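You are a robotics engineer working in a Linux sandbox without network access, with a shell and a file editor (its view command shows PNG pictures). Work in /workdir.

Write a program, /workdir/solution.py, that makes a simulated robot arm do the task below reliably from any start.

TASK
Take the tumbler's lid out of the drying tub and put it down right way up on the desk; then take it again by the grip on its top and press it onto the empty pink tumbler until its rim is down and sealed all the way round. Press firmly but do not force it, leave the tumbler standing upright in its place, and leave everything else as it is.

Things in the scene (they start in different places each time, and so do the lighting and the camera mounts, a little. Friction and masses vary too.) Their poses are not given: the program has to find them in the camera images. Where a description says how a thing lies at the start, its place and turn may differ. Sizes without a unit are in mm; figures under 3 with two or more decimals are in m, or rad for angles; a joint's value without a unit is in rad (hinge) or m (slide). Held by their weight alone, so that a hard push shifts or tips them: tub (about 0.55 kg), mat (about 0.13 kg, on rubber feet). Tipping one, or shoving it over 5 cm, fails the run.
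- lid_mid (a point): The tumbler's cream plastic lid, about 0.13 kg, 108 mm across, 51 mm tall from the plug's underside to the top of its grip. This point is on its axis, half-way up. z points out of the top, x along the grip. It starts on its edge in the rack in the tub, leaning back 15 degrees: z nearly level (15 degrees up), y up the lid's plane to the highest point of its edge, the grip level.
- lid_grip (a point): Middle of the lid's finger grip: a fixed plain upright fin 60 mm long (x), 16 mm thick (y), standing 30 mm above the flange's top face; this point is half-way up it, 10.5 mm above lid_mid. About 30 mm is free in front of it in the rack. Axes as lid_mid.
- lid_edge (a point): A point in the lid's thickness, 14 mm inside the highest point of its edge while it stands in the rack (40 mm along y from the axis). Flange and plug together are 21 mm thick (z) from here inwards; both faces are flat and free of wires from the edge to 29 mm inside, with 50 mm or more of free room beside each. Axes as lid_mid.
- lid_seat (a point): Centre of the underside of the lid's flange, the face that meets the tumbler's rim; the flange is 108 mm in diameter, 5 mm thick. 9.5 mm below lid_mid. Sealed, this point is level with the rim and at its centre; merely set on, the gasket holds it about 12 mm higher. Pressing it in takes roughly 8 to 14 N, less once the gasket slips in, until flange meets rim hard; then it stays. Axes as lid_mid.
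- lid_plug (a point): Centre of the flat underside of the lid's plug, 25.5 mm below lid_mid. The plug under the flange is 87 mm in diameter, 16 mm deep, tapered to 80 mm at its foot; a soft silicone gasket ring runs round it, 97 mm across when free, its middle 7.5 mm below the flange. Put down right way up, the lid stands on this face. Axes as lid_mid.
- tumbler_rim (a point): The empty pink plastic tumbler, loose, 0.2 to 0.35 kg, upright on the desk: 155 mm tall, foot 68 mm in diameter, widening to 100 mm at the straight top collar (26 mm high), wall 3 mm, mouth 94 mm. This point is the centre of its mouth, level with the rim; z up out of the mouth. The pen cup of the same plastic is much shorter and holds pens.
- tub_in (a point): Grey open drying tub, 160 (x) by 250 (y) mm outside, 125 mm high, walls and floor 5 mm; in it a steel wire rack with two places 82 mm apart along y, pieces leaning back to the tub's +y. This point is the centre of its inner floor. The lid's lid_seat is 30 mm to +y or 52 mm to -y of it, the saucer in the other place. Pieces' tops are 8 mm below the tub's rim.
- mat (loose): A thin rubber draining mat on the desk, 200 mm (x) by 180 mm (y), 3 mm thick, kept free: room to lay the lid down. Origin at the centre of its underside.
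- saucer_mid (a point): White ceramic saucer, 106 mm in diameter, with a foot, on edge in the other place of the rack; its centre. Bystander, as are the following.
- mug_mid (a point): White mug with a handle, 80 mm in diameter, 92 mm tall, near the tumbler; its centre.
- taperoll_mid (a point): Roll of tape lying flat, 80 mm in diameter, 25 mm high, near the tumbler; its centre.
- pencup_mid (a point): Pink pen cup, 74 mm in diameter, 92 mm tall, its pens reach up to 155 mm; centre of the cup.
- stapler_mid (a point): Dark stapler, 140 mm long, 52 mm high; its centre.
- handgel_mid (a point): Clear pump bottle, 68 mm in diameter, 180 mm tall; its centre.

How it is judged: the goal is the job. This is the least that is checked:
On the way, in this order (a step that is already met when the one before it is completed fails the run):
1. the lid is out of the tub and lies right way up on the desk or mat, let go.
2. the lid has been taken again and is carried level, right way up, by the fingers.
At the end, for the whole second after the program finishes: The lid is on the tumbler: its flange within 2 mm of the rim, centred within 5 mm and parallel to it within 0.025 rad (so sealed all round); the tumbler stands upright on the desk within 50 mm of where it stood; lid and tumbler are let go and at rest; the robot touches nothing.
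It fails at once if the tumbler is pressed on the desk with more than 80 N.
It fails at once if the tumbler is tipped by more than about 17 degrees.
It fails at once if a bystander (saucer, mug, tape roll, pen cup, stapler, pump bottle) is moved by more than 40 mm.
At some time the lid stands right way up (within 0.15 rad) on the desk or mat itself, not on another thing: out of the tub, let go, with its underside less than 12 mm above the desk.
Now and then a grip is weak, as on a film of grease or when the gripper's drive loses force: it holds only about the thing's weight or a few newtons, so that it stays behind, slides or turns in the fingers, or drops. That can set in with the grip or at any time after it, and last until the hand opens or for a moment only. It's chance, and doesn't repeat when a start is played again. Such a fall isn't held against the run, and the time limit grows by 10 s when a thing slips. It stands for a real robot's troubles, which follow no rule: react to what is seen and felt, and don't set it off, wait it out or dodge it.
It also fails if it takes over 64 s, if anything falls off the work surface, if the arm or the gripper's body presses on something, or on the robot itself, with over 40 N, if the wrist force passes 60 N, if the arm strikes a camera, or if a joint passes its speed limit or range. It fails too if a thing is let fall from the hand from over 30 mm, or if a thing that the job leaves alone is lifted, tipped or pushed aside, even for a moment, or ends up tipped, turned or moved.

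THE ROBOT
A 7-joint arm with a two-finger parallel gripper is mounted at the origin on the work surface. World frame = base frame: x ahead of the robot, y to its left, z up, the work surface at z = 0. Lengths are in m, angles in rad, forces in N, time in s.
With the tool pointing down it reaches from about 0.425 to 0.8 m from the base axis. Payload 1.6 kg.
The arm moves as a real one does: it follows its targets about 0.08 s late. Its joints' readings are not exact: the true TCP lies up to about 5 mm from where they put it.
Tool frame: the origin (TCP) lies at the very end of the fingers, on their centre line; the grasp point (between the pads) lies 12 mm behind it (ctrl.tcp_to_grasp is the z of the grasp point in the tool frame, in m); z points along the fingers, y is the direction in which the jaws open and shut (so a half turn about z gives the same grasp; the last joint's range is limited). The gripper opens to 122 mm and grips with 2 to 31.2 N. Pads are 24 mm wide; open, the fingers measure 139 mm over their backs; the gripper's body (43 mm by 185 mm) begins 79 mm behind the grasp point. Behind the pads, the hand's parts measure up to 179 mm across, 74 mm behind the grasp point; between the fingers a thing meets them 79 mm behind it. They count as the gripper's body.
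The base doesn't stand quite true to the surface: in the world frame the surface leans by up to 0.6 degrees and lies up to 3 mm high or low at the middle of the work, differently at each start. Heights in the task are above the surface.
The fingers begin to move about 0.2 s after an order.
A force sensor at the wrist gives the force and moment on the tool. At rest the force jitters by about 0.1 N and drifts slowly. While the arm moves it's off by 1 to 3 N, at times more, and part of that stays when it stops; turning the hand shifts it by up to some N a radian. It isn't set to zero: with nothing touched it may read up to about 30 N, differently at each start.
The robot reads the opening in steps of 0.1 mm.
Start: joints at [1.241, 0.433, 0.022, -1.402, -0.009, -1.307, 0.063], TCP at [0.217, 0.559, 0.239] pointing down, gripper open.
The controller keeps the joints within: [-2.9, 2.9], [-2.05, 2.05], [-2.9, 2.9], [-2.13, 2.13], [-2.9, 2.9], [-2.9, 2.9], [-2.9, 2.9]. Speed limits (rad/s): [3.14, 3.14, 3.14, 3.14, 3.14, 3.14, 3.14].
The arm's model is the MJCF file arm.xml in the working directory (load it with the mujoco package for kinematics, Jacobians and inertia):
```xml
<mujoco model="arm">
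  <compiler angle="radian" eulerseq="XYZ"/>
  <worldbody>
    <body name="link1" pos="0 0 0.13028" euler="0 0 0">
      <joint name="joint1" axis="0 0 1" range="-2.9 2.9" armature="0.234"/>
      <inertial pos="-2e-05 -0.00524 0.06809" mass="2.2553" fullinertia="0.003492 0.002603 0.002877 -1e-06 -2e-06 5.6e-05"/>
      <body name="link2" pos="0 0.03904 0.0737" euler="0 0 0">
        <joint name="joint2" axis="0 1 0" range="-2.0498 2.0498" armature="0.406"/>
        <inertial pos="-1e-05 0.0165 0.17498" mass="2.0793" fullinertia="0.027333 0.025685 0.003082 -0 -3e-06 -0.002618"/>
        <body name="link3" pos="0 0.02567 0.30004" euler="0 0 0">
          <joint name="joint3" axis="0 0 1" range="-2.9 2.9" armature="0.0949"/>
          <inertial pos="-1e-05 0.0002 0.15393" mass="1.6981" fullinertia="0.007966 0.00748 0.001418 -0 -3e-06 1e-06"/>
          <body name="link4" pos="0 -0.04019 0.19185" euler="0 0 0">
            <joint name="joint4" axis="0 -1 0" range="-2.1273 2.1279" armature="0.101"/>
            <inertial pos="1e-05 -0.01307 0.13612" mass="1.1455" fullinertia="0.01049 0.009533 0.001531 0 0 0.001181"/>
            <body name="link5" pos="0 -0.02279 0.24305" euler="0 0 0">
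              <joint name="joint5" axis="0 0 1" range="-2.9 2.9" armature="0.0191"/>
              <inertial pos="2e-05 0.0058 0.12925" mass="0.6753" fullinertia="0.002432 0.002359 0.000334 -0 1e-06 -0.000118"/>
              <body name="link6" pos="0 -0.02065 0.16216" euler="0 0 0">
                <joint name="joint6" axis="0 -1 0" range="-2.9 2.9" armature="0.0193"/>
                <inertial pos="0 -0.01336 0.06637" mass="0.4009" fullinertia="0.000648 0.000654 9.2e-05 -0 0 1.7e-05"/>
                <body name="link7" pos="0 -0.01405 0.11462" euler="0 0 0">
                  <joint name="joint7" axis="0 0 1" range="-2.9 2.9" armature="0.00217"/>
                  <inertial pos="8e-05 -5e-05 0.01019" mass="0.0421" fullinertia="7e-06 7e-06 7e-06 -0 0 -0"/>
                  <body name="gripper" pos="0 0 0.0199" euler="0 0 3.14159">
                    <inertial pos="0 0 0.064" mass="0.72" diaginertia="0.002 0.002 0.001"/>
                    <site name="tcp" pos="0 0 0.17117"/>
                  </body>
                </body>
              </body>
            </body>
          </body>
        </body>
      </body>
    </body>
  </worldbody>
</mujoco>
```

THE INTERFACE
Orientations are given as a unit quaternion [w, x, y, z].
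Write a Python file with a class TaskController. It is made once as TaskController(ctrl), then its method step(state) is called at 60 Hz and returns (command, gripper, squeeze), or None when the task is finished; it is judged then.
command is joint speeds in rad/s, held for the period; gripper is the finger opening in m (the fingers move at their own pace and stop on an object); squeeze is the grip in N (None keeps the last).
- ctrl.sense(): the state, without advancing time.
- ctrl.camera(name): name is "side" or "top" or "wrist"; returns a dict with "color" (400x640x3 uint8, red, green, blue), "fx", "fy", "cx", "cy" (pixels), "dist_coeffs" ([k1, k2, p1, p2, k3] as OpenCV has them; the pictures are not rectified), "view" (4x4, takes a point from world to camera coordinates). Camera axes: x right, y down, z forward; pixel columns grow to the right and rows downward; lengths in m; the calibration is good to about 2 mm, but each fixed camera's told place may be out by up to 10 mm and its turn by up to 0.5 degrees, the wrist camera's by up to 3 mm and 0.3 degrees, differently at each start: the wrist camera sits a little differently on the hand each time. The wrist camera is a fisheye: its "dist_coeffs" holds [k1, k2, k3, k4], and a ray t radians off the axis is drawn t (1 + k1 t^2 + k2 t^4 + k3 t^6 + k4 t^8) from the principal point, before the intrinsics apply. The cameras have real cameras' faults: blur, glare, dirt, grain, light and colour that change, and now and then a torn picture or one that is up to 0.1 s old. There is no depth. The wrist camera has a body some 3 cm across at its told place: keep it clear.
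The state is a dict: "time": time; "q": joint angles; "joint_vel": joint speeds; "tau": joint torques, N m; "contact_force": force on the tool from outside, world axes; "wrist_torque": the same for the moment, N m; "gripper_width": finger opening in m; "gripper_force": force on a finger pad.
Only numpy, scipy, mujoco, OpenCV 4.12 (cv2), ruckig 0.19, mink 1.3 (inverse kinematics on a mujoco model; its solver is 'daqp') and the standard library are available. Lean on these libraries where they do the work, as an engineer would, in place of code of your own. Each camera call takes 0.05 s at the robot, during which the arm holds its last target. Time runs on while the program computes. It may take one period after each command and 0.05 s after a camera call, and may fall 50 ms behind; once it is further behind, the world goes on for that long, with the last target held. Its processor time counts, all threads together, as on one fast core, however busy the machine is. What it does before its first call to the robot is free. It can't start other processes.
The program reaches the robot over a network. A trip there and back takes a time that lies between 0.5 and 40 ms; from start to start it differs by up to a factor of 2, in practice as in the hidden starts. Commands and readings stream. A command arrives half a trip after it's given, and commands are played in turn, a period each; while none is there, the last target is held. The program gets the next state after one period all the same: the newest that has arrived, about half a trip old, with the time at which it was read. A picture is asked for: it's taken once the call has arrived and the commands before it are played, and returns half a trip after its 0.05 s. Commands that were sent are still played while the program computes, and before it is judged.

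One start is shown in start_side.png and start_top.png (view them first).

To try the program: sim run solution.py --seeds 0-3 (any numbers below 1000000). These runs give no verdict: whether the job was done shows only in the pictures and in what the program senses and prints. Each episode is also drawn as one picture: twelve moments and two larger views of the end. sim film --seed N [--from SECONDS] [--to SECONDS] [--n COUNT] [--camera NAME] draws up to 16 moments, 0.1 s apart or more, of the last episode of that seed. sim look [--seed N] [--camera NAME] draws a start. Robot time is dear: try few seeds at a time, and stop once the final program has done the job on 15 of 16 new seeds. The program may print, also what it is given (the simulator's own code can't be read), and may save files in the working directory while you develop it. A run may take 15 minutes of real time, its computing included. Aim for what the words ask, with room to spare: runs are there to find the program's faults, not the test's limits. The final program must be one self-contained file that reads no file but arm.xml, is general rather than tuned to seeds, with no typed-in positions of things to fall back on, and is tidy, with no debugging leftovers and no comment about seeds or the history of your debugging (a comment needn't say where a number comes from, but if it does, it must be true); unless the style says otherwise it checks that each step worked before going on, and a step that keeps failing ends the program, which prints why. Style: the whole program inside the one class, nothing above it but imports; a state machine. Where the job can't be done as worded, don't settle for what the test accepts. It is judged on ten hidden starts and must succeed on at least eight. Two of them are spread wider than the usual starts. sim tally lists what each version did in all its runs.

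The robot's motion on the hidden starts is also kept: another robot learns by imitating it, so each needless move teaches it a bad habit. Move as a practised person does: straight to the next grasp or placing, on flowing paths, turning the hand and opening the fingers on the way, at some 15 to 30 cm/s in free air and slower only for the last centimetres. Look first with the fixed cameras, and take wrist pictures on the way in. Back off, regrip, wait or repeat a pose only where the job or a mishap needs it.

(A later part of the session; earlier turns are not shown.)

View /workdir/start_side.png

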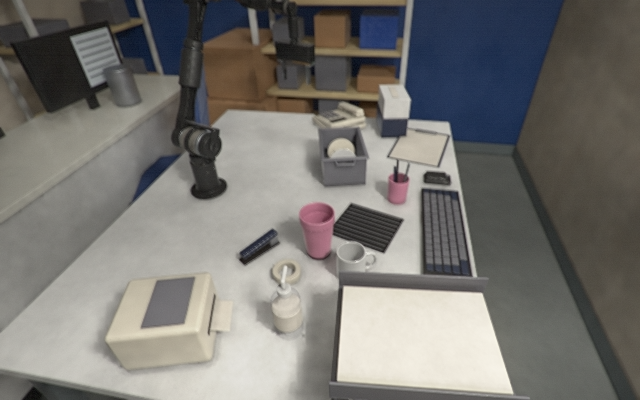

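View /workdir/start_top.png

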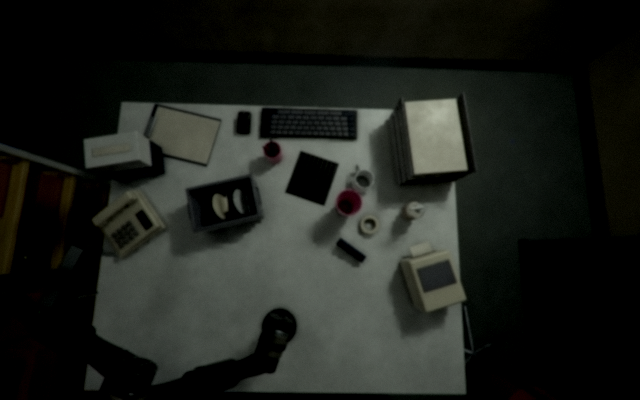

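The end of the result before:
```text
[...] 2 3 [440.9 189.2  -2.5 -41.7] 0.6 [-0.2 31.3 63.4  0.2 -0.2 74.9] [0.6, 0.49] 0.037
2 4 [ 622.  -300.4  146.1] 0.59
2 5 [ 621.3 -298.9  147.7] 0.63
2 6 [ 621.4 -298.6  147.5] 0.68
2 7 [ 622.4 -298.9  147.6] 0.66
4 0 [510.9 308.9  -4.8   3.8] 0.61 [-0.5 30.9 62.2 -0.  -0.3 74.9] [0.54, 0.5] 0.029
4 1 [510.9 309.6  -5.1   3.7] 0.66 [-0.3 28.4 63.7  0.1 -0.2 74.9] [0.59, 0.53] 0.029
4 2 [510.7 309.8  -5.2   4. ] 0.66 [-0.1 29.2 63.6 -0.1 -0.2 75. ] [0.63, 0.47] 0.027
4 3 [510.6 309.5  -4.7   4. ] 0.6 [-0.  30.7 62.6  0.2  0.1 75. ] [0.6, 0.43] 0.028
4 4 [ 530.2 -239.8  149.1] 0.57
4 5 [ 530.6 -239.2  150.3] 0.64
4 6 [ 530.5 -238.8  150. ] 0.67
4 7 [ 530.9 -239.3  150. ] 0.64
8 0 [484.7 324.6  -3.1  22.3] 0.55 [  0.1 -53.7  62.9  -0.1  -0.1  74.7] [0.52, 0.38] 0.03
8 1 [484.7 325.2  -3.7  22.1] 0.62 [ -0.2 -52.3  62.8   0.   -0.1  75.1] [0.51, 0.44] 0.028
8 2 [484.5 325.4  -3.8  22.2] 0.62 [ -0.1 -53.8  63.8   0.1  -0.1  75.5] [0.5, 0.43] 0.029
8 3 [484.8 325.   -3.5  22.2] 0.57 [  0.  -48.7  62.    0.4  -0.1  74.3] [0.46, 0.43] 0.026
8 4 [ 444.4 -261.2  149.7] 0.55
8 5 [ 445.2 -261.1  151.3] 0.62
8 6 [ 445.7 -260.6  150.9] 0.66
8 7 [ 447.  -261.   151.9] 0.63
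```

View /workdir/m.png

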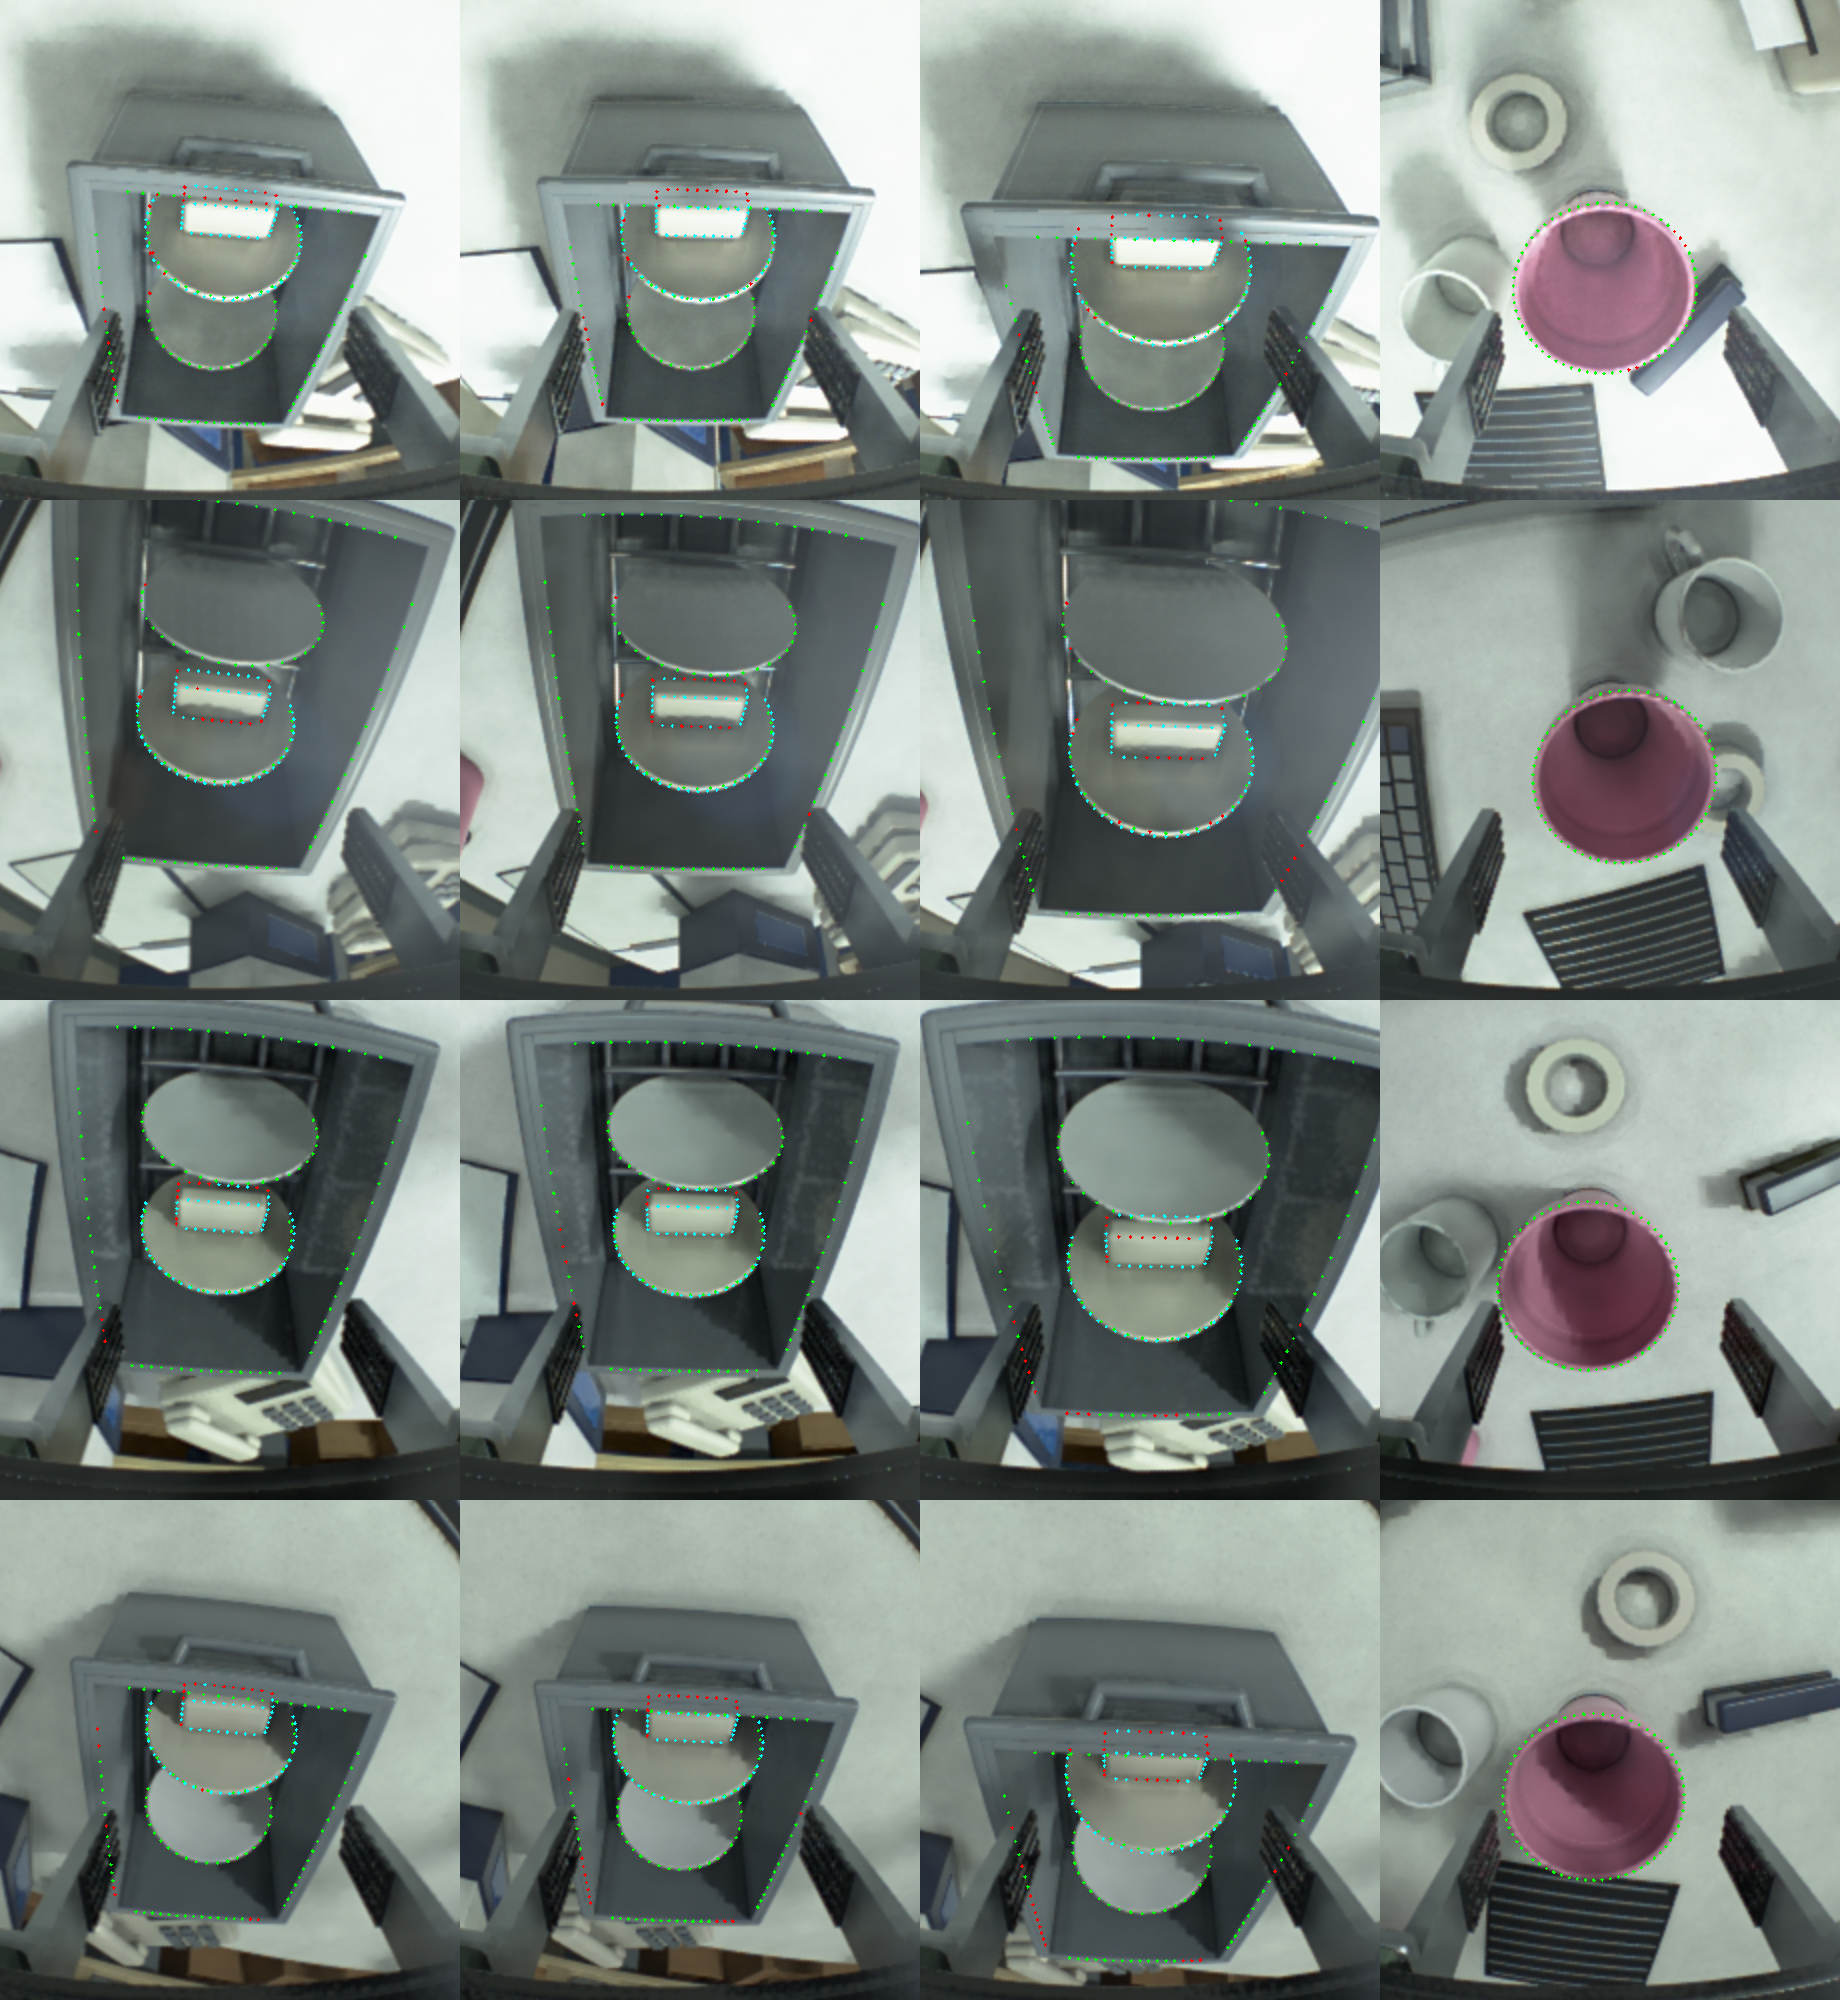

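```bash
cd /workdir; cat > solution.py <<'E'
import cv2
import mink
import mujoco
import numpy as np
import ruckig
from scipy.ndimage import gaussian_filter1d, maximum_filter1d
from scipy.spatial.transform import Rotation


class TaskController:
    """Takes the lid from the drying tub, lays it on the mat, and presses it onto the tumbler.

    The lid is pinched by the two ends of its fin. In the rack the hand leans towards the
    lid's top; leaning the other way it can then lay the lid flat, clear of the desk.

    Each state is a generator that yields once a period and returns the next state's name.
    States add strokes to a path; overlapping strokes sum, which rounds the corners.

    A hand pose is [x, y, z, yaw, pitch, roll] of a frame at the grasp point, with z up the
    hand and x towards the wrist camera. The lid's frame is lid_seat.
    """

    DT = 1 / 60
    LAG = 0.085
    FAST, SLOW = 0.28, 0.04
    OPEN, SQUEEZE = 0.086, 30.0
    TOUCH, PRESS = 4.5, 24.0
    ATTEMPTS = 4

    FLANGE_R, FLANGE_H, FOOT_R, PLUG_H = 0.054, 0.005, 0.040, 0.016
    FIN_L, FIN_W, FIN_TOP = 0.060, 0.016, 0.035
    TUB_H, TUMBLER_H, MAT_H = 0.125, 0.155, 0.003
    SLOTS = (0.030, -0.052)

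    # Plan views of the desk, made from the fixed cameras' pictures.
    CELL, CORNER, CELLS = 0.005, (0.2, -0.65), (160, 270)

    def __init__(self, ctrl):
        cv2.setNumThreads(1)
        self.ctrl = ctrl
        self.states = {
            "survey": self._survey, "reach": self._reach, "take": self._take,
            "carry": self._carry, "lay": self._lay, "regrasp": self._regrasp,
            "bring": self._bring, "press": self._press, "inspect": self._inspect,
            "search": self._search,
        }
        self.visits = dict.fromkeys(self.states, 0)
        self.name, self.routine, self.why = "survey", None, ""

        model = mujoco.MjModel.from_xml_path("arm.xml")
        self.arm, self.reading, self.trial = (mink.Configuration(model) for _ in range(3))
        self.tool_task = mink.FrameTask("tcp", "site", 1.0, 0.3, lm_damping=1e-3)
        self.posture = mink.PostureTask(model, cost=1e-4 + 0.02 * np.eye(7)[2])
        self.joint_range = mink.ConfigurationLimit(model, min_distance_from_limits=0.05)
        self.joint_speed = mink.VelocityLimit(model, {model.joint(i).name: 2.4 for i in range(7)})
        self.hand_to_tool = self._frame((0, 0, ctrl.tcp_to_grasp), roll=np.pi)
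        self.timer = ruckig.Ruckig(1)
        self.scatter = np.random.default_rng(0).standard_normal((1500, 6)).astype(np.float32)
        self.scatter[0] = 0

        # Spheres (x, y, z, radius) round the hand's body, wrist, camera and fingers.
        self.hand_spheres = np.array(
            [(0, y, z, 0.026) for y in np.linspace(-0.072, 0.072, 5) for z in (0.096, 0.125)]
            + [(0, 0, z, 0.033) for z in np.linspace(0.16, 0.26, 5)]
            + [(0, 0, 0.295, 0.055), (0.081, 0.01, 0.138, 0.025)]
            + [(0, y, z, 0.013) for y in (-0.045, 0.045) for z in (0, 0.03, 0.06)])
        self.lid_spheres = np.vstack([np.c_[self._ring(r, z, 12)[:, :3], np.full(12, 0.004)]
                                      for r, z in ((0.051, 0.002), (0.039, -0.013))])

        self.path, self.history = None, []
        self.trim, self.trim_gain = np.zeros(6), np.ones(6)
        self.opening, self.squeeze = 0.122, self.SQUEEZE
        self.held = None        # the lid's pose in the hand, while it is gripped

    # ------------------------------------------------------------------ state machine

    def step(self, state):
        self.state = state
        self.reading.update(state["q"])
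        tool = self.reading.get_transform_frame_to_world("tcp", "site").as_matrix()
        self.hand = tool @ np.linalg.inv(self.hand_to_tool)
        if self.path is None:
            self.arm.update(state["q"])
            self.posture.set_target(state["q"])
            self.path = self._pose(self.hand)[None]
            self._enter("survey")
        if self.held is not None and state["gripper_width"] < self.FIN_L - 0.012:
            self._enter(self._lost("the lid slipped from the fingers"))
        while self.name in self.states:
            try:
                next(self.routine)
                return self._servo(), self.opening, self.squeeze
            except StopIteration as end:
                self._enter(end.value)
        print("Done: the lid is sealed." if self.name == "done" else f"Stopped: {self.why}.")
        return None

    def _enter(self, name):
        self.name = name
        if name in self.states:
            self.visits[name] += 1
            if self.visits[name] > self.ATTEMPTS:
                self.name = self._fail(f"'{name}' keeps failing ({self.why})")
            else:
                self.routine = self.states[name]()

    def _fail(self, why):
        self.why = why
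        return "failed"

    def _retry(self, name, why):
        print(f"{self.state['time']:.1f} s: {why}")
        self.why = why
        return name

    def _lost(self, why):
        self.held = None
        self.trim_gain[:] = 1
        self._brake()
        return self._retry("search", why)

    # ------------------------------------------------------------------ states

    def _survey(self):
        """Find the tub, mat, tumbler and pen cup with the fixed cameras."""
        views = [self._fixed_view(name) for name in ("top", "side")]
        scores = self._find_things(views)
        yield
        missing = [name for name, found in scores.items() if not found]
        if missing:
            return self._retry("survey", f"can't find the {', '.join(missing)}")
        return "reach"

    def _reach(self):
        """Go over the tub, measuring it on the way in, and tell the lid from the saucer."""
        yaw = self._yaw(self.tub) - np.pi / 2
        self.opening = self.OPEN
        self._move(np.r_[self._apply(self.tub, np.array([0, -0.012, 0.205])), yaw, 0.25, 0])
        yield from self._arrive(0.03)
        picture = self._look()
        tub, score = yield from self._fit(picture, self._rack_edges, self.tub,
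                                          (0.011, 0.011, 0.003, 0, 0, 0.055))
        if score < 0.42:
            return self._retry("reach", "can't make out the rack in the tub")
        self.tub = tub
        evidence = []
        for y in self.SLOTS:
            lid = tub @ self._slot(y)
            _, fin = yield from self._fit(picture, self._fin_edges, lid, [0.001] * 3 + [0] * 3,
                                          scales=(0, 0))
            evidence.append(fin + 3 * self._yellowness(picture, lid))
        if abs(evidence[0] - evidence[1]) < 0.1:
            return self._retry("reach", "can't tell the lid from the saucer")
        self.slot = self._slot(self.SLOTS[np.argmax(evidence)])

        grasp = yield from self._rack_grasp(self.tub @ self.slot)
        self._move(grasp + (0, 0, 0.085, 0, 0, 0))
        for _ in range(self.ATTEMPTS):
            yield from self._wait(0.1)
            tub, score = yield from self._fit(self._look(), self._rack_edges, self.tub,
                                              (0.005, 0.005, 0.003, 0, 0, 0.03))
            if score > 0.42:
                agreed = np.linalg.norm((tub - self.tub)[:3, 3]) < 0.003
                self.tub = tub
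                if agreed:
                    self.lid = tub @ self.slot
                    return "take"
        return self._retry("reach", "the pictures of the rack disagree")

    def _take(self):
        """Go down into the tub and pinch the fin."""
        grasp = yield from self._rack_grasp(self.lid)
        self._move(grasp + (0, 0, 0.085, 0, 0, 0))
        yield from self._arrive(0.015)
        return "carry" if (yield from self._grip(grasp)) else self._lost("the grip on the fin failed")

    def _carry(self):
        """Lift the lid out of the tub and turn it right way up on the way to the mat."""
        start = self.path[-1].copy()
        clear = self.tub[2, 3] + self.TUB_H + self.FLANGE_R + 0.012
        rise = clear + 0.025 - start[2]
        back = 0.12 * self._frame(yaw=start[3])[:2, 0] * rise
        self._move(start + np.r_[-back, rise, 0, 0, 0])
        if not (yield from self._plan_spot()):
            return self._fail("there is no room to lay the lid down")
        while self.path[0, 2] < clear - 0.012:
            yield
        above = self._lay_pose(self.lean, 0.012)
        self._move(np.r_[above[:2], self.path[-1, 2], above[3:]])
        while len(self.path) > 1 and self._clearance(self._path_to(above)[::4], self.held).min() < self.room:
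            yield
        self._move(above)
        return "lay"

    def _lay(self):
        """Set the lid down by touch and let it go."""
        yield from self._arrive(0.07)
        held, score = yield from self._see_held(self._look())
        if score > 0.3 and self._differs(held, self.held, 0.006, 0.15):
            self.held = held
            self._move(self._lay_pose(self.lean, 0.012))
        yield from self._arrive(0.006)
        if not (yield from self._lower_until_touch(0.035)):
            return self._lost("the lid never met the mat")
        self.lid = self.spot.copy()
        if self.lean:
            # An eased grip lets the lid roll flat about its foot's edge.
            self.squeeze = 8.0
            roll = self._frame_of(self._lay_pose(self.lean))
            shift = self._lay_pose(0)[:3] - roll[:3, 3]
            self._move(self.path[-1] + np.r_[shift, 0, 0, 0], self.SLOW)
            yield from self._arrive()
        self.lid[2, 3] = self.hand[2, 3] - np.linalg.inv(self.held)[2, 3]
        yield from self._release()
        self._move(np.r_[self.path[-1, :2], self.path[-1, 2] + 0.03, self.path[-1, 3], 0, 0])
        yield from self._arrive(0.0, 0.2)
        return "regrasp"

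    def _regrasp(self):
        """Check that the lid stands right way up, and take it by the fin from above."""
        lid, score = yield from self._fit(self._look(), self._lid_edges, self.lid,
                                          (0.008, 0.008, 0.003, 0.01, 0.01, 0.1))
        if score < 0.4:
            return self._lost("the lid isn't standing where it was put")
        self.lid = self._frame(lid[:3, 3], self._yaw(lid))
        if not (yield from self._grip(self._fin_grasp(self.lid, 0))):
            return self._lost("the grip on the fin failed")
        return "bring"

    def _bring(self):
        """Carry the lid level to the tumbler, camera first, seeing both in the same pictures."""
        start = self.path[-1].copy()
        lid = (self._frame_of(start) @ self.held)[:3, 3]
        course = self.rim - lid
        yaw = np.clip(np.arctan2(course[1], course[0]), -2.4, -0.7)
        height = self.rim[2] + self.PLUG_H + 0.03
        self._move(start + (0, 0, height - lid[2], 0, 0, 0))
        yield from self._see_held_again(self._look())
        over = self._seat_pose(yaw, height - self.rim[2])
        while len(self.path) > 1 and self._clearance(self._path_to(over)[::4], self.held).min() < 0.015:
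            yield
        self._move(over)

        rims = []
        for distance in (0.12, 0.09, 0.06):
            yield from self._arrive(distance)
            picture = self._look()
            rim, score = yield from self._fit(picture, self._rim_edges, self._frame(self.rim),
                                              (0.012, 0.012, 0.003, 0, 0, 0), pink=True)
            if score > 0.3:
                rims.append(rim[:3, 3])
        if not rims:
            return self._fail("can't make out the tumbler's rim")
        self.rim = np.median(rims, axis=0)
        yield from self._see_held_again(picture)
        self._move(self._seat_pose(yaw, self.PLUG_H + 0.008))
        yield from self._arrive(0.004)
        return "press"

    def _press(self):
        """Press the lid home, giving way to side forces and tilting moments."""
        yield from self._arrive()
        rest, rest_torque = self.state["contact_force"].copy(), self.state["wrist_torque"].copy()
        firm = 0
        while firm < 20:
            force = self.state["contact_force"] - rest
            if force[2] > 3:
                self.trim_gain[2] = 0
            self.path[-1, 2] -= np.clip(0.003 * (self.PRESS - force[2]), -0.03, 0.03) * self.DT
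            firm = firm + 1 if force[2] > self.PRESS - 3 else 0
            if (self.hand @ self.held)[2, 3] < self.rim[2] - 0.02:
                return self._lost("the lid never met the tumbler")
            yield
        self.lid = self.hand @ self.held
        while (self.state["contact_force"] - rest)[2] > 8:
            self.path[-1, 2] += 0.03 * self.DT
            yield
        yield from self._release()
        return "inspect"

    def _inspect(self):
        """Draw the hand away and check that the lid has stayed down."""
        self._move(self.path[-1] + (0, 0, 0.07, 0, 0, 0))
        yield from self._arrive(0.005)
        lid, score = yield from self._fit(self._look(), self._lid_edges, self.lid,
                                          (0.004, 0.004, 0.005, 0.04, 0.04, 0.04))
        yield from self._arrive()
        return "done"

    def _search(self):
        yield from self._wait(0.6)
        self._look()
        return "failed"

    # ------------------------------------------------------------------ handling

    def _grip(self, grasp):
        """Move onto the fin and close on it. Returns whether the fin is held."""
        self.squeeze = self.SQUEEZE
        self._move(grasp, 0.16)
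        yield from self._arrive(0.06)
        rest = self.state["contact_force"].copy()
        while len(self.path) > 1:
            if np.linalg.norm(self.state["contact_force"] - rest) > 9:
                self._halt()
                return False
            yield
        self.opening = 0.0
        for _ in range(90):
            yield
            if self.state["gripper_force"] > 0.6 * self.SQUEEZE:
                break
        if abs(self.state["gripper_width"] - self.FIN_L) > 0.004:
            return False
        self.held = np.linalg.inv(self.hand) @ self.lid
        return True

    def _release(self):
        self.held, self.opening = None, self.OPEN
        while self.state["gripper_width"] < self.FIN_L + 0.008:
            yield
        self.trim_gain[:] = 1

    def _lower_until_touch(self, depth):
        rest = self.state["contact_force"][2]
        self._move(self.path[-1] - (0, 0, depth, 0, 0, 0), self.SLOW)
        while len(self.path) > 1:
            if self.state["contact_force"][2] - rest > self.TOUCH:
                self._halt()
                return True
            yield
        return False

    def _see_held(self, picture):
        hand = picture["hand"]
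        lid, score = yield from self._fit(picture, self._lid_edges, hand @ self.held,
                                          (0.004, 0.002, 0.004, 0.02, 0.2, 0.03), pivot=hand)
        return np.linalg.inv(hand) @ lid, score

    def _see_held_again(self, picture):
        hand = picture["hand"]
        lid, score = yield from self._fit(picture, self._lid_edges, hand @ self.held,
                                          (0.003, 0.003, 0.002, 0.005, 0.005, 0.02), pivot=hand)
        if score > 0.3:
            self.held = np.linalg.inv(hand) @ lid

    # ------------------------------------------------------------------ planning

    def _slot(self, y):
        return self._frame((0, y, 0.0635), roll=np.radians(75))

    def _fin_grasp(self, lid, slant):
        """Hand pose that pinches the fin's ends, slanted from the lid's axis towards its y."""
        tips = 0.0115 * np.cos(slant) + 0.012 * abs(np.sin(slant))
        grip = self._frame((0, 0, self.FLANGE_H + tips + 0.004), roll=-slant)
        return self._pose(lid @ grip @ self._frame(yaw=-np.pi / 2))

    def _rack_grasp(self, lid):
        """The most slanted hand that the tub's rim and the arm's joints allow."""
        tilt = np.arctan2(lid[2, 1], lid[2, 2])
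        for pitch in np.radians((24, 18, 12, 6, 0)):
            grasp = self._fin_grasp(lid, tilt - pitch)
            if self._reachable(grasp):
                break
            yield
        return grasp

    def _lay_pose(self, lean, height=0.0, spot=None):
        """Hand pose that holds the lid over its spot, leaning on the far edge of its foot."""
        edge = np.array([0, -self.FOOT_R, -self.PLUG_H])
        lid = (self.spot if spot is None else spot) @ self._frame(edge, roll=lean) @ self._frame(-edge)
        return self._pose(lid @ np.linalg.inv(self.held)) + (0, 0, height, 0, 0, 0)

    def _plan_spot(self):
        """Choose a place, turn and lean on the mat with room to lay the lid and take it again."""
        height = self.tub[2, 3] + self.MAT_H + self.PLUG_H
        offsets = np.array([(x, y, 0) for x in np.linspace(-0.044, 0.044, 5)
                            for y in np.linspace(-0.036, 0.036, 5)])
        places = self._apply(self.mat, offsets) * (1, 1, 0) + (0, 0, height)
        shifts = np.c_[places, np.zeros((len(places), 3))]
        options = []
        for yaw in np.radians(np.arange(-60, 31, 10)):
            turned = self._frame(yaw=yaw)
            upright = shifts + self._fin_grasp(turned, 0)
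            again = self._clearance(upright, np.linalg.inv(self._frame_of(self._fin_grasp(turned, 0))) @ turned)
            for lean in (0.0, 0.2, 0.4):
                poses = shifts + self._lay_pose(lean, spot=turned)
                room = np.minimum(again, self._clearance(poses, self.held))
                cost = (60 * np.maximum(0.025 - room, 0) + 3 * lean + 2 * np.linalg.norm(offsets, axis=1)
                        + 0.15 * abs(poses[:, 3] - self.path[-1, 3]))
                cost[(room < 0.006) | (self._wrist_reach(poses) < 0.47)] = np.inf
                options += zip(cost, room, places, poses, [yaw] * len(cost), [lean] * len(cost))
            yield
        for cost, room, place, pose, yaw, lean in sorted(options, key=lambda o: o[0])[:120]:
            if np.isfinite(cost) and self._reachable(pose):
                self.spot, self.lean, self.room = self._frame(place, yaw), lean, min(0.9 * room, 0.02)
                return True
            yield
        return False

    def _seat_pose(self, yaw, height):
        """Upright hand pose that holds the lid's seat at a height over the rim's centre."""
        seat = self._frame(yaw=yaw)[:3, :3] @ self.held[:3, 3]
        return np.r_[self.rim + (0, 0, height) - seat, yaw, 0, 0]

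    def _clearance(self, poses, held):
        """For each hand pose, the gap from hand and lid to the tub, tumbler and pen cup."""
        lid = np.c_[self._apply(held, self.lid_spheres[:, :3]), self.lid_spheres[:, 3]]
        spheres = np.vstack([self.hand_spheres, lid])
        turns = Rotation.from_euler("ZYX", poses[:, 3:]).as_matrix()
        points = spheres[:, :3] @ turns.transpose(0, 2, 1) + poses[:, None, :3]
        in_tub = abs(self._apply(np.linalg.inv(self.tub), points)[..., :2])

        def box(half):
            return np.linalg.norm(np.maximum(in_tub - half, 0), axis=-1)

        def post(centre, radius):
            return np.maximum(np.linalg.norm(points[..., :2] - centre[:2], axis=-1) - radius, 0)

        solids = ((box((0.087, 0.132)), self.TUB_H), (box((0.035, 0.15)), self.TUB_H - 0.01),
                  (post(self.rim, 0.055), self.TUMBLER_H), (post(self.pen_cup, 0.05), 0.158))
        gaps = [np.hypot(aside, np.maximum(points[..., 2] - self.tub[2, 3] - top, 0)) for aside, top in solids]
        return (np.min(gaps, axis=0) - spheres[:, 3]).min(axis=1)

    @staticmethod
    def _wrist_reach(poses):
        """Distance from shoulder to wrist, which the elbow's range limits."""
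        wrist = poses[:, :3] + Rotation.from_euler("ZYX", poses[:, 3:]).apply((0, 0, 0.294))
        return np.linalg.norm(wrist - (0, 0, 0.204), axis=1)

    def _reachable(self, pose):
        bearing = np.arctan2(pose[1], pose[0])
        self.trial.update(np.array([bearing, 0.7, 0, -1.6, 0, -1.0, np.clip(bearing - pose[3], -2.7, 2.7)]))
        for _ in range(15):
            self._solve(self.trial, pose, 0.15)
        error = np.linalg.norm(self.tool_task.compute_error(self.trial))
        return error < 0.002 and abs(self.trial.q[3]) < 2.06 and abs(self.trial.q[2]) < 0.3

    # ------------------------------------------------------------------ motion

    def _solve(self, arm, pose, period):
        self.tool_task.set_target(mink.SE3.from_matrix(self._frame_of(pose) @ self.hand_to_tool))
        speeds = mink.solve_ik(arm, [self.tool_task, self.posture], period, "daqp", damping=1e-6,
                               limits=[self.joint_range, self.joint_speed])
        arm.integrate_inplace(speeds, period)
        return speeds

    def _servo(self):
        """Follow the path, slowly trimming out the sag and friction that the joints report."""
        now = self.state["time"]
        if len(self.path) > 1:
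            self.path = self.path[1:]
        self.history = self.history[-15:] + [np.r_[now, self.path[0]]]
        past = np.array(self.history)
        due = np.array([np.interp(now - self.LAG, past[:, 0], column) for column in past.T[1:]])
        speed = np.linalg.norm((self.path[0] - due) * (1, 1, 1, 0.2, 0.2, 0.2)) / self.LAG
        error = due - self._pose(self.hand)
        error[3] = (error[3] + np.pi) % (2 * np.pi) - np.pi
        self.trim += 4 * self.DT * self.trim_gain * error / (1 + (speed / 0.08) ** 2)
        limit = np.array([0.012] * 3 + [0.04] * 3)
        self.trim = np.clip(self.trim, -limit, limit)
        return self._solve(self.arm, self.path[0] + self.trim, self.DT)

    def _path_to(self, goal, speed=FAST):
        """The present path with a stroke added, from now on, that makes it end at the goal."""
        change = goal - self.path[-1]
        length = max(np.linalg.norm(change[:3]), 0.17 * np.linalg.norm(change[3:]), 1e-5)
        request, stroke = ruckig.InputParameter(1), ruckig.Trajectory(1)
        request.target_position = [length]
        request.max_velocity, request.max_acceleration, request.max_jerk = [speed], [0.9], [6.0]
        self.timer.calculate(request, stroke)
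        ticks = np.arange(max(len(self.path), int(stroke.duration / self.DT) + 2))
        share = np.array([stroke.at_time(t)[0][0] for t in ticks * self.DT]) / length
        return self.path[np.minimum(ticks, len(self.path) - 1)] + share[:, None] * change

    def _move(self, goal, speed=FAST):
        self.path = self._path_to(goal, speed)

    def _halt(self):
        """Stop where the hand is, on meeting something."""
        self.path = self._pose(self.hand)[None]
        self.trim_gain[2] = 0

    def _brake(self):
        """Drop the rest of the path and come smoothly to rest."""
        step = self.path[min(1, len(self.path) - 1)] - self.path[0]
        self.path = self.path[0] + np.r_[0, np.cumsum(np.linspace(1, 0, 12))][:, None] * step

    def _arrive(self, distance=0.0, angle=None):
        """Wait until the path's end is within a distance (or, if given, an angle)."""
        while len(self.path) > 1:
            left = self.path[-1] - self.path[0]
            if (np.linalg.norm(left[:3]) < distance if angle is None else np.linalg.norm(left[3:]) < angle):
                return
            yield

    def _wait(self, seconds):
        for _ in range(round(seconds / self.DT)):
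            yield

    # ------------------------------------------------------------------ fixed cameras

    def _fixed_view(self, name):
        """An undistorted picture, as maps of brightness, darkness and pinkness against the desk."""
        shots = [self.ctrl.camera(name) for _ in range(2)]
        lens = self._intrinsics(shots[0])
        image = np.mean([shot["color"] for shot in shots], axis=0, dtype=np.float32)
        image = cv2.GaussianBlur(cv2.undistort(image, lens, shots[0]["dist_coeffs"]), (0, 0), 0.7)
        view = {"projection": lens @ shots[0]["view"][:3], "image": image}
        desk = np.median(self._plan(view, "image", 0).reshape(-1, 3)[::7], axis=0)
        red, green, blue = np.log(image / (desk + 1) + 0.15).transpose(2, 0, 1)
        view["grey"], view["pink"] = (red + green + blue) / 3, red - 1.5 * green + 0.5 * blue
        low, high = np.percentile(self._plan(view, "grey", 0), (8, 70))
        view["grey"] = np.float32((view["grey"] - high) / (high - low))
        view["dark"] = np.clip((-view["grey"] - 0.15) / 0.55, 0, 1)
        low, high = np.percentile(self._plan(view, "pink", 0), (50, 99.6))
        view["pink"] = np.float32(np.clip((view["pink"] - low) / (high - low), 0, 1))
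        return view

    def _plan(self, view, layer, height):
        """A layer of a view, laid onto a level plane and seen from above."""
        plane = [[self.CELL, 0, self.CORNER[0]], [0, self.CELL, self.CORNER[1]], [0, 0, height], [0, 0, 1]]
        return cv2.warpPerspective(view[layer], view["projection"] @ plane, self.CELLS,
                                   flags=cv2.INTER_LINEAR | cv2.WARP_INVERSE_MAP,
                                   borderMode=cv2.BORDER_REPLICATE)

    def _match(self, templates, yaws, allowed):
        """Best place and turn for templates(x, y, yaw), a list of (plan, kernel) pairs."""
        across, along = np.meshgrid(*[np.arange(-31, 32) * self.CELL] * 2)
        best = (-np.inf, None)
        for yaw in yaws:
            x, y = across * np.cos(yaw) + along * np.sin(yaw), along * np.cos(yaw) - across * np.sin(yaw)
            total = sum(cv2.filter2D(plan, -1, np.float32(kernel)) for plan, kernel in templates(x, y, yaw))
            _, score, _, cell = cv2.minMaxLoc(total, np.uint8(allowed))
            if score > best[0]:
                best = (score, self._frame(np.r_[np.array(cell) * self.CELL + self.CORNER, 0], yaw))
        return best

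    def _find_things(self, views):
        """Match each thing's shape in both views at once. Returns which were found."""
        grid = np.stack(np.meshgrid(*map(np.arange, self.CELLS)), axis=-1) * self.CELL + self.CORNER

        def away(frame):
            return np.linalg.norm(grid - frame[:2, 3], axis=-1)

        def solid(layer, heights):
            return np.min([self._plan(view, layer, z) for view in views for z in heights], axis=0)

        def edges(height):
            plans = [self._plan(view, "grey", height) for view in views]
            slopes = [(cv2.Sobel(p, -1, 1, 0) + 1j * cv2.Sobel(p, -1, 0, 1)) / 8 for p in plans]
            return np.mean([s * s / (abs(s) ** 2 + 0.025 ** 2) for s in slopes], axis=0)

        def contrast(inside, outside):
            return inside / inside.sum() - outside / outside.sum()

        def border(distance, inner, outer):
            return contrast((distance < 0) & (distance > -inner), (distance > 0) & (distance < outer))

        def outline(field, dx, dy, yaw):
            near = np.exp(-(np.maximum(dx, dy) / 0.009) ** 2)
            return np.float32((field * np.exp(-2j * yaw)).real), near / near.sum() * np.sign(dx - dy)

        rim_edges, walls = edges(self.TUB_H), solid("dark", (0.005, 0.12))
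        contents = self._plan(views[0], "dark", 0.07)
        mat_edges = edges(self.MAT_H)
        mat_dark = np.mean([self._plan(view, "dark", self.MAT_H) for view in views], axis=0)

        def tub(x, y, yaw):
            dx, dy = abs(x) - 0.08, abs(y) - 0.125
            pieces = np.min([np.hypot(x / 0.045, (y - s) / 0.02) for s in self.SLOTS], axis=0) < 1
            return [outline(rim_edges, dx, dy, yaw), (walls, 0.5 * border(np.maximum(dx, dy), 0.025, 0.02)),
                    (contents, 0.5 * contrast((np.maximum(dx, dy) < -0.01) & ~pieces, pieces))]

        def mat(x, y, yaw):
            dx, dy = abs(x) - 0.1, abs(y) - 0.09
            return [outline(mat_edges, dx, dy, yaw), (mat_dark, border(np.maximum(dx, dy), 0.09, 0.02))]

        def cup(radius, heights):
            return lambda x, y, _: [(solid("pink", heights), border(np.hypot(x, y) - radius, radius, 0.015))]

        reach = abs(away(np.eye(4)) - 0.58) < 0.25
        tub_score, self.tub = self._match(tub, np.radians(np.arange(-70, 71, 5)), reach)
        mat_score, self.mat = self._match(mat, np.radians(np.arange(-90, 90, 10)), reach & (away(self.tub) > 0.15))
        rim_score, tumbler = self._match(cup(0.048, (0.11, 0.15)), [0], reach)
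        pen_score, pen_cup = self._match(cup(0.037, (0.02, 0.08)), [0], away(tumbler) > 0.09)
        self.rim, self.pen_cup = tumbler[:3, 3] + (0, 0, self.TUMBLER_H), pen_cup[:3, 3]
        return {"tub": tub_score > 0.5, "mat": mat_score > 0.7, "tumbler": rim_score > 0.15,
                "pen cup": pen_score > 0.05}

    # ------------------------------------------------------------------ wrist camera

    def _look(self):
        picture = dict(self.ctrl.camera("wrist"))
        picture["rgb"] = np.float32(picture["color"])
        if not hasattr(self, "mount"):
            self.mount = np.eye(4)
        picture["hand"] = np.linalg.inv(picture["view"]) @ self.mount
        return picture

    def _project(self, picture, points):
        local = self._apply(picture["view"], points.reshape(-1, 3))
        local[:, 2] = np.maximum(local[:, 2], 1e-3)
        pixels, _ = cv2.fisheye.projectPoints(local[:, None], np.zeros(3), np.zeros(3),
                                              self._intrinsics(picture), picture["dist_coeffs"])
        return pixels.reshape(points.shape[:-1] + (2,))

    @staticmethod
    def _sample(picture, pixels):
        return cv2.remap(picture["rgb"], np.float32(pixels), None, cv2.INTER_LINEAR,
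                         borderMode=cv2.BORDER_REPLICATE)

    def _yellowness(self, picture, lid):
        """How yellow the upper half of the lid's face would be at this pose."""
        face = np.vstack([self._ring(r, self.FLANGE_H, 24)[2:11, :3] for r in (0.028, 0.036, 0.044)])
        rgb = self._sample(picture, self._project(picture, self._apply(lid, face))[None])[0] + 5
        return np.median(np.log(rgb[:, 0] / rgb[:, 2]))

    def _edge_strength(self, picture, pixels, normals, reach, pink):
        """Strength of an edge at each pixel step along each normal."""
        steps = np.arange(-reach - 1, reach + 2)[:, None, None] * normals[:, None, None]
        sideways = np.array([-1.5, 0, 1.5])[:, None] * (normals[:, ::-1] * (1, -1))[:, None, None]
        spots = pixels[:, None, None] + steps + sideways
        rgb = self._sample(picture, spots.reshape(len(pixels), -1, 2)).reshape(len(pixels), -1, 3, 3).mean(axis=2)
        if pink:
            redness = (rgb[..., 0] - rgb[..., 1]) / (rgb.mean(axis=2) + 10)
            return np.maximum(redness[:, :-2] - redness[:, 2:], 0)
        slope = (rgb[:, 2:] - rgb[:, :-2]) / (rgb.mean(axis=(1, 2), keepdims=True) + 10)
        return np.sqrt(slope.mean(axis=2) ** 2 + 9 * slope.var(axis=2))

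    def _fit(self, picture, shape, pose, spread, pivot=None, pink=False, scales=(1, 0.5, 0.2, 0, 0, 0)):
        """Fit a shape's edges to a picture, one round a period. Returns its pose and a score.

        spread is the expected error of the pose: shifts along, then turns about, the pivot's
        axes. Rounds of scattered trials at the given scales lead to least-squares rounds (0).
        """
        pivot = self._frame(pose[:3, 3]) if pivot is None else pivot
        local, eye = np.linalg.inv(pivot) @ pose, np.linalg.inv(picture["view"])[:3, 3]

        def placed(offset):
            change = offset * spread
            return pivot @ self._frame(change[:3], *change[:2:-1]) @ local

        offset, score = np.zeros(6), 0.0
        for scale in scales:
            pose = placed(offset)
            edges = shape(self._apply(np.linalg.inv(pose), eye))
            points, rows = edges[:, :3], np.arange(len(edges))
            pixels = self._project(picture, np.array(
                [self._apply(pose, points), self._apply(pose, points + 1e-3 * edges[:, 3:])]
                + [self._apply(placed(offset + 0.01 * axis), points) for axis in np.eye(6)]))
            normals = (pixels[1] - pixels[0])[:, ::-1] * (-1, 1)
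            normals /= np.linalg.norm(normals, axis=1, keepdims=True) + 1e-9
            jacobian = ((pixels[2:] - pixels[0]) * normals).sum(axis=2).T / 0.01
            doubt = scale * np.sqrt((jacobian ** 2).sum(axis=1).mean())
            reach = int(min(2.5 * doubt, 45)) + 4
            strength = self._edge_strength(picture, pixels[0], normals, reach, pink)
            support = strength / (strength + 0.12)
            if scale:
                blur = max(doubt / 6, 0.5)
                support = gaussian_filter1d(maximum_filter1d(support, 2 * int(blur) + 1, axis=1), blur, axis=1)
                trials = self.scatter * scale
                columns = np.rint(trials @ np.float32(jacobian.T)).astype(int).clip(-reach, reach) + reach
                merit = support[rows, columns].mean(axis=1) - 0.003 * ((offset + trials) ** 2).sum(axis=1)
                offset = offset + trials[merit.argmax()]
            else:
                peak = 1 + (strength * np.exp(-(np.arange(-reach, reach + 1) / 3) ** 2))[:, 1:-1].argmax(axis=1)
                before, top, after = (strength[rows, peak + k] for k in (-1, 0, 1))
                miss = peak - reach + np.clip((before - after) / np.minimum(2 * (before + after) - 4 * top, -1e-6), -1, 1)
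                weighted = jacobian.T * support[rows, peak] ** 2 / (1 + miss ** 2)
                offset = offset + np.linalg.solve(weighted @ jacobian + np.eye(6), weighted @ miss - offset)
                score = np.mean(support[rows, peak] * np.exp(-(miss / 1.5) ** 2))
            yield
        return placed(offset), score

    # ------------------------------------------------------------------ shapes
    # Rows of (point, tangent) on the edges seen from an eye, in the thing's own frame.

    @staticmethod
    def _ring(radius, height, count):
        angle = np.linspace(0, 2 * np.pi, count, endpoint=False)
        cos, sin, zero = np.cos(angle), np.sin(angle), np.zeros(count)
        return np.c_[radius * cos, radius * sin, zero + height, -sin, cos, zero]

    @staticmethod
    def _line(start, end, count):
        along = np.subtract(end, start)
        return np.c_[start + along * np.linspace(0.12, 0.88, count)[:, None],
                     np.tile(along / np.linalg.norm(along), (count, 1))]

    def _fin_edges(self, eye):
        x, y, top = np.array([self.FIN_L / 2, self.FIN_W / 2, self.FIN_TOP]) - 0.0005
        lines = [self._line((-x, s * y, top), (x, s * y, top), 8) for s in (-1, 1)]
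        lines += [self._line((s * x, -y, top), (s * x, y, top), 3) for s in (-1, 1)]
        if abs(eye[1]) > y:
            y *= np.sign(eye[1])
            lines += [self._line((-x, y, self.FLANGE_H), (x, y, self.FLANGE_H), 8)]
            lines += [self._line((s * x, y, self.FLANGE_H), (s * x, y, top), 5) for s in (-1, 1)]
        return np.vstack(lines)

    def _flange_edges(self, eye):
        ring = self._ring(self.FLANGE_R, 0, 64)
        facing = ring[:, :2] @ eye[:2] > self.FLANGE_R ** 2
        ring[facing != (eye[2] > 0), 2] = self.FLANGE_H
        return ring

    def _lid_edges(self, eye):
        return np.vstack([self._flange_edges(eye), self._fin_edges(eye)])

    def _rim_edges(self, _):
        return self._ring(0.0494, 0, 64)

    def _rack_edges(self, _):
        """The tub's inner rim and the upper arcs of the two pieces."""
        corners = np.array([(-1, -1, 1), (1, -1, 1), (1, 1, 1), (-1, 1, 1)]) * (0.075, 0.12, self.TUB_H)
        edges = [self._line(a, b, 16) for a, b in zip(corners, np.roll(corners, -1, axis=0))]
        arc = self._ring(0.0535, 0.002, 40)
        arc = arc[arc[:, 1] > -0.01]
        for slot in map(self._slot, self.SLOTS):
            edges.append(np.c_[self._apply(slot, arc[:, :3]), arc[:, 3:] @ slot[:3, :3].T])
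        return np.vstack(edges)

    # ------------------------------------------------------------------ geometry

    @staticmethod
    def _frame(place=(0, 0, 0), yaw=0.0, pitch=0.0, roll=0.0):
        frame = np.eye(4)
        frame[:3, :3] = Rotation.from_euler("ZYX", (yaw, pitch, roll)).as_matrix()
        frame[:3, 3] = place
        return frame

    def _frame_of(self, pose):
        return self._frame(pose[:3], *pose[3:])

    @staticmethod
    def _pose(frame):
        return np.r_[frame[:3, 3], Rotation.from_matrix(frame[:3, :3]).as_euler("ZYX")]

    @staticmethod
    def _yaw(frame):
        return np.arctan2(frame[1, 0], frame[0, 0])

    @staticmethod
    def _apply(frame, points):
        return points @ frame[:3, :3].T + frame[:3, 3]

    @staticmethod
    def _differs(a, b, distance, angle):
        return np.linalg.norm((a - b)[:3, 3]) > distance or a[:3, 2] @ b[:3, 2] < np.cos(angle)

    @staticmethod
    def _intrinsics(shot):
        return np.array([[shot["fx"], 0, shot["cx"]], [0, shot["fy"], shot["cy"]], [0, 0, 1]])
E
python - <<'E'
s=open('/workdir/solution.py').read()
s=s.replace('''        if not hasattr(self, "mount"):
            self.mount = np.eye(4)
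''','')
s=s.replace('''            self._enter("survey")
''','''            self.mount = self.ctrl.camera("wrist")["view"] @ self.hand
            self._enter("survey")
''')
open('/workdir/solution.py','w').write(s)
E
cat > dev/rec.py <<'E'
import sys,pickle,time,os,numpy as np,importlib.util
spec=importlib.util.spec_from_file_location('sol','/workdir/solution.py');sol=importlib.util.module_from_spec(spec);spec.loader.exec_module(sol)
np.set_printoptions(precision=1,suppress=True,linewidth=200)
class Spy:
    def __init__(s,c): s.c=c;s.pics=[];s.tcp_to_grasp=c.tcp_to_grasp;s.o=None
    def sense(s): return s.c.sense()
    def camera(s,n):
        p=s.c.camera(n);s.pics.append((n,s.o.state['time'],s.o.name,p));return p
class TaskController(sol.TaskController):
    def __init__(s,c):
        s.spy=Spy(c);super().__init__(s.spy);s.spy.o=s;s.log=[];s.fits=[];s.out=[];s.t0=time.process_time()
    def say(s,*a): s.out.append(' '.join(map(str,a)))
    def _enter(s,n):
        s.say(f"{s.state['time']:.2f} -> {n}", (s._pose(s.spot)*[1e3,1e3,1e3,57.3,0,0],s.lean,round(s.room,3)) if n=='lay' else '');super()._enter(n)
    def _fit(s,pic,shape,pose,*a,**k):
        r=yield from super()._fit(pic,shape,pose,*a,**k)
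        s.fits.append((len(s.spy.pics)-1,shape.__name__,pose,r[0],r[1],pic['hand']))
        s.say(f"   {s.state['time']:.2f} pic{len(s.spy.pics)-1} {shape.__name__} {r[1]:.2f}",s._pose(r[0])*[1e3,1e3,1e3,57.3,57.3,57.3],'hand:',s._pose(np.linalg.inv(pic['hand'])@r[0])*[1e3,1e3,1e3,57.3,57.3,57.3] if shape.__name__=='_lid_edges' else '')
        return r
    def _yellowness(s,*a):
        r=super()._yellowness(*a);s.say('   yellow',round(float(r),3));return r
    def tamper(s,r): return r
    def step(s,st):
        t=time.process_time()
        try: r=super().step(st)
        except Exception:
            import traceback;s.say(traceback.format_exc());r=None
        s.log.append(dict(st,name=s.name,ref=s.path[0].copy(),pose=s._pose(s.hand),trim=s.trim.copy(),cpu=time.process_time()-t,open=s.opening))
        if r is not None: r=s.tamper(r)
        if r is None or st['time']>70:
            tag=int(abs(s.spy.pics[1][3]['view']).sum()*1e5)%100000
            pickle.dump(dict(log=s.log,pics=s.spy.pics,fits=s.fits,out=s.out,things={k:getattr(s,k,None) for k in('tub','mat','rim','pen_cup')}),open(f'data/run{tag}.pkl','wb'))
            open(f'data/run{tag}.txt','w').write('\n'.join(s.out)+'\n')
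            print('tag',tag,'t',st['time']);return None
        return r
E
sim run dev/rec.py --seeds 4; cat data/run*.txt
```

```text
seed 4: ran (10.81 s, 0.25 s of it while the program computed)
  peaks (forces smoothed over 0.04 s; joint_speed as a share of its limit): {'wrist_N': 38.35, 'joint_speed': 0.45}
  printed:
    8.9 s: the grip on the fin failed
    Stopped: the grip on the fin failed.
    tag 16951 t 9.4583
seed 4 drawn, picture: /workdir/pics/film_17_4.png
1 run
0.00 -> survey 
0.52 -> reach 
   2.43 pic5 _rack_edges 0.57 [511.4 307.5  -4.    3.7   0.    0. ] hand: 
   2.47 pic5 _fin_edges 0.39 [509.6 337.7  59.1   3.7   0.   75. ] hand: 
   yellow 0.059
   2.50 pic5 _fin_edges 0.20 [514.8 256.   59.4   3.7   0.   75. ] hand: 
   yellow -0.07
   2.76 pic6 _rack_edges 0.64 [511.2 308.8  -5.3   3.9   0.    0. ] hand: 
2.76 -> take 
4.24 -> carry 
5.51 -> lay (array([442.9,  -3.1,  13.7, -40. ,   0. ,   0. ]), 0.0, 0.02)
   6.31 pic7 _lid_edges 0.49 [459.9  78.5  92.5 -31.4  -0.5  16.8] hand: [-20.4  -0.9 -17.6  90.1  -0.3  51.6]
7.76 -> regrasp 
   7.91 pic8 _lid_edges 0.61 [444.    2.5  13.9 -40.1   0.1   0.2] hand: [-18.3   0.3 -41.9  89.7  -0.3  17.7]
8.86 -> search 
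9.46 -> failed
```

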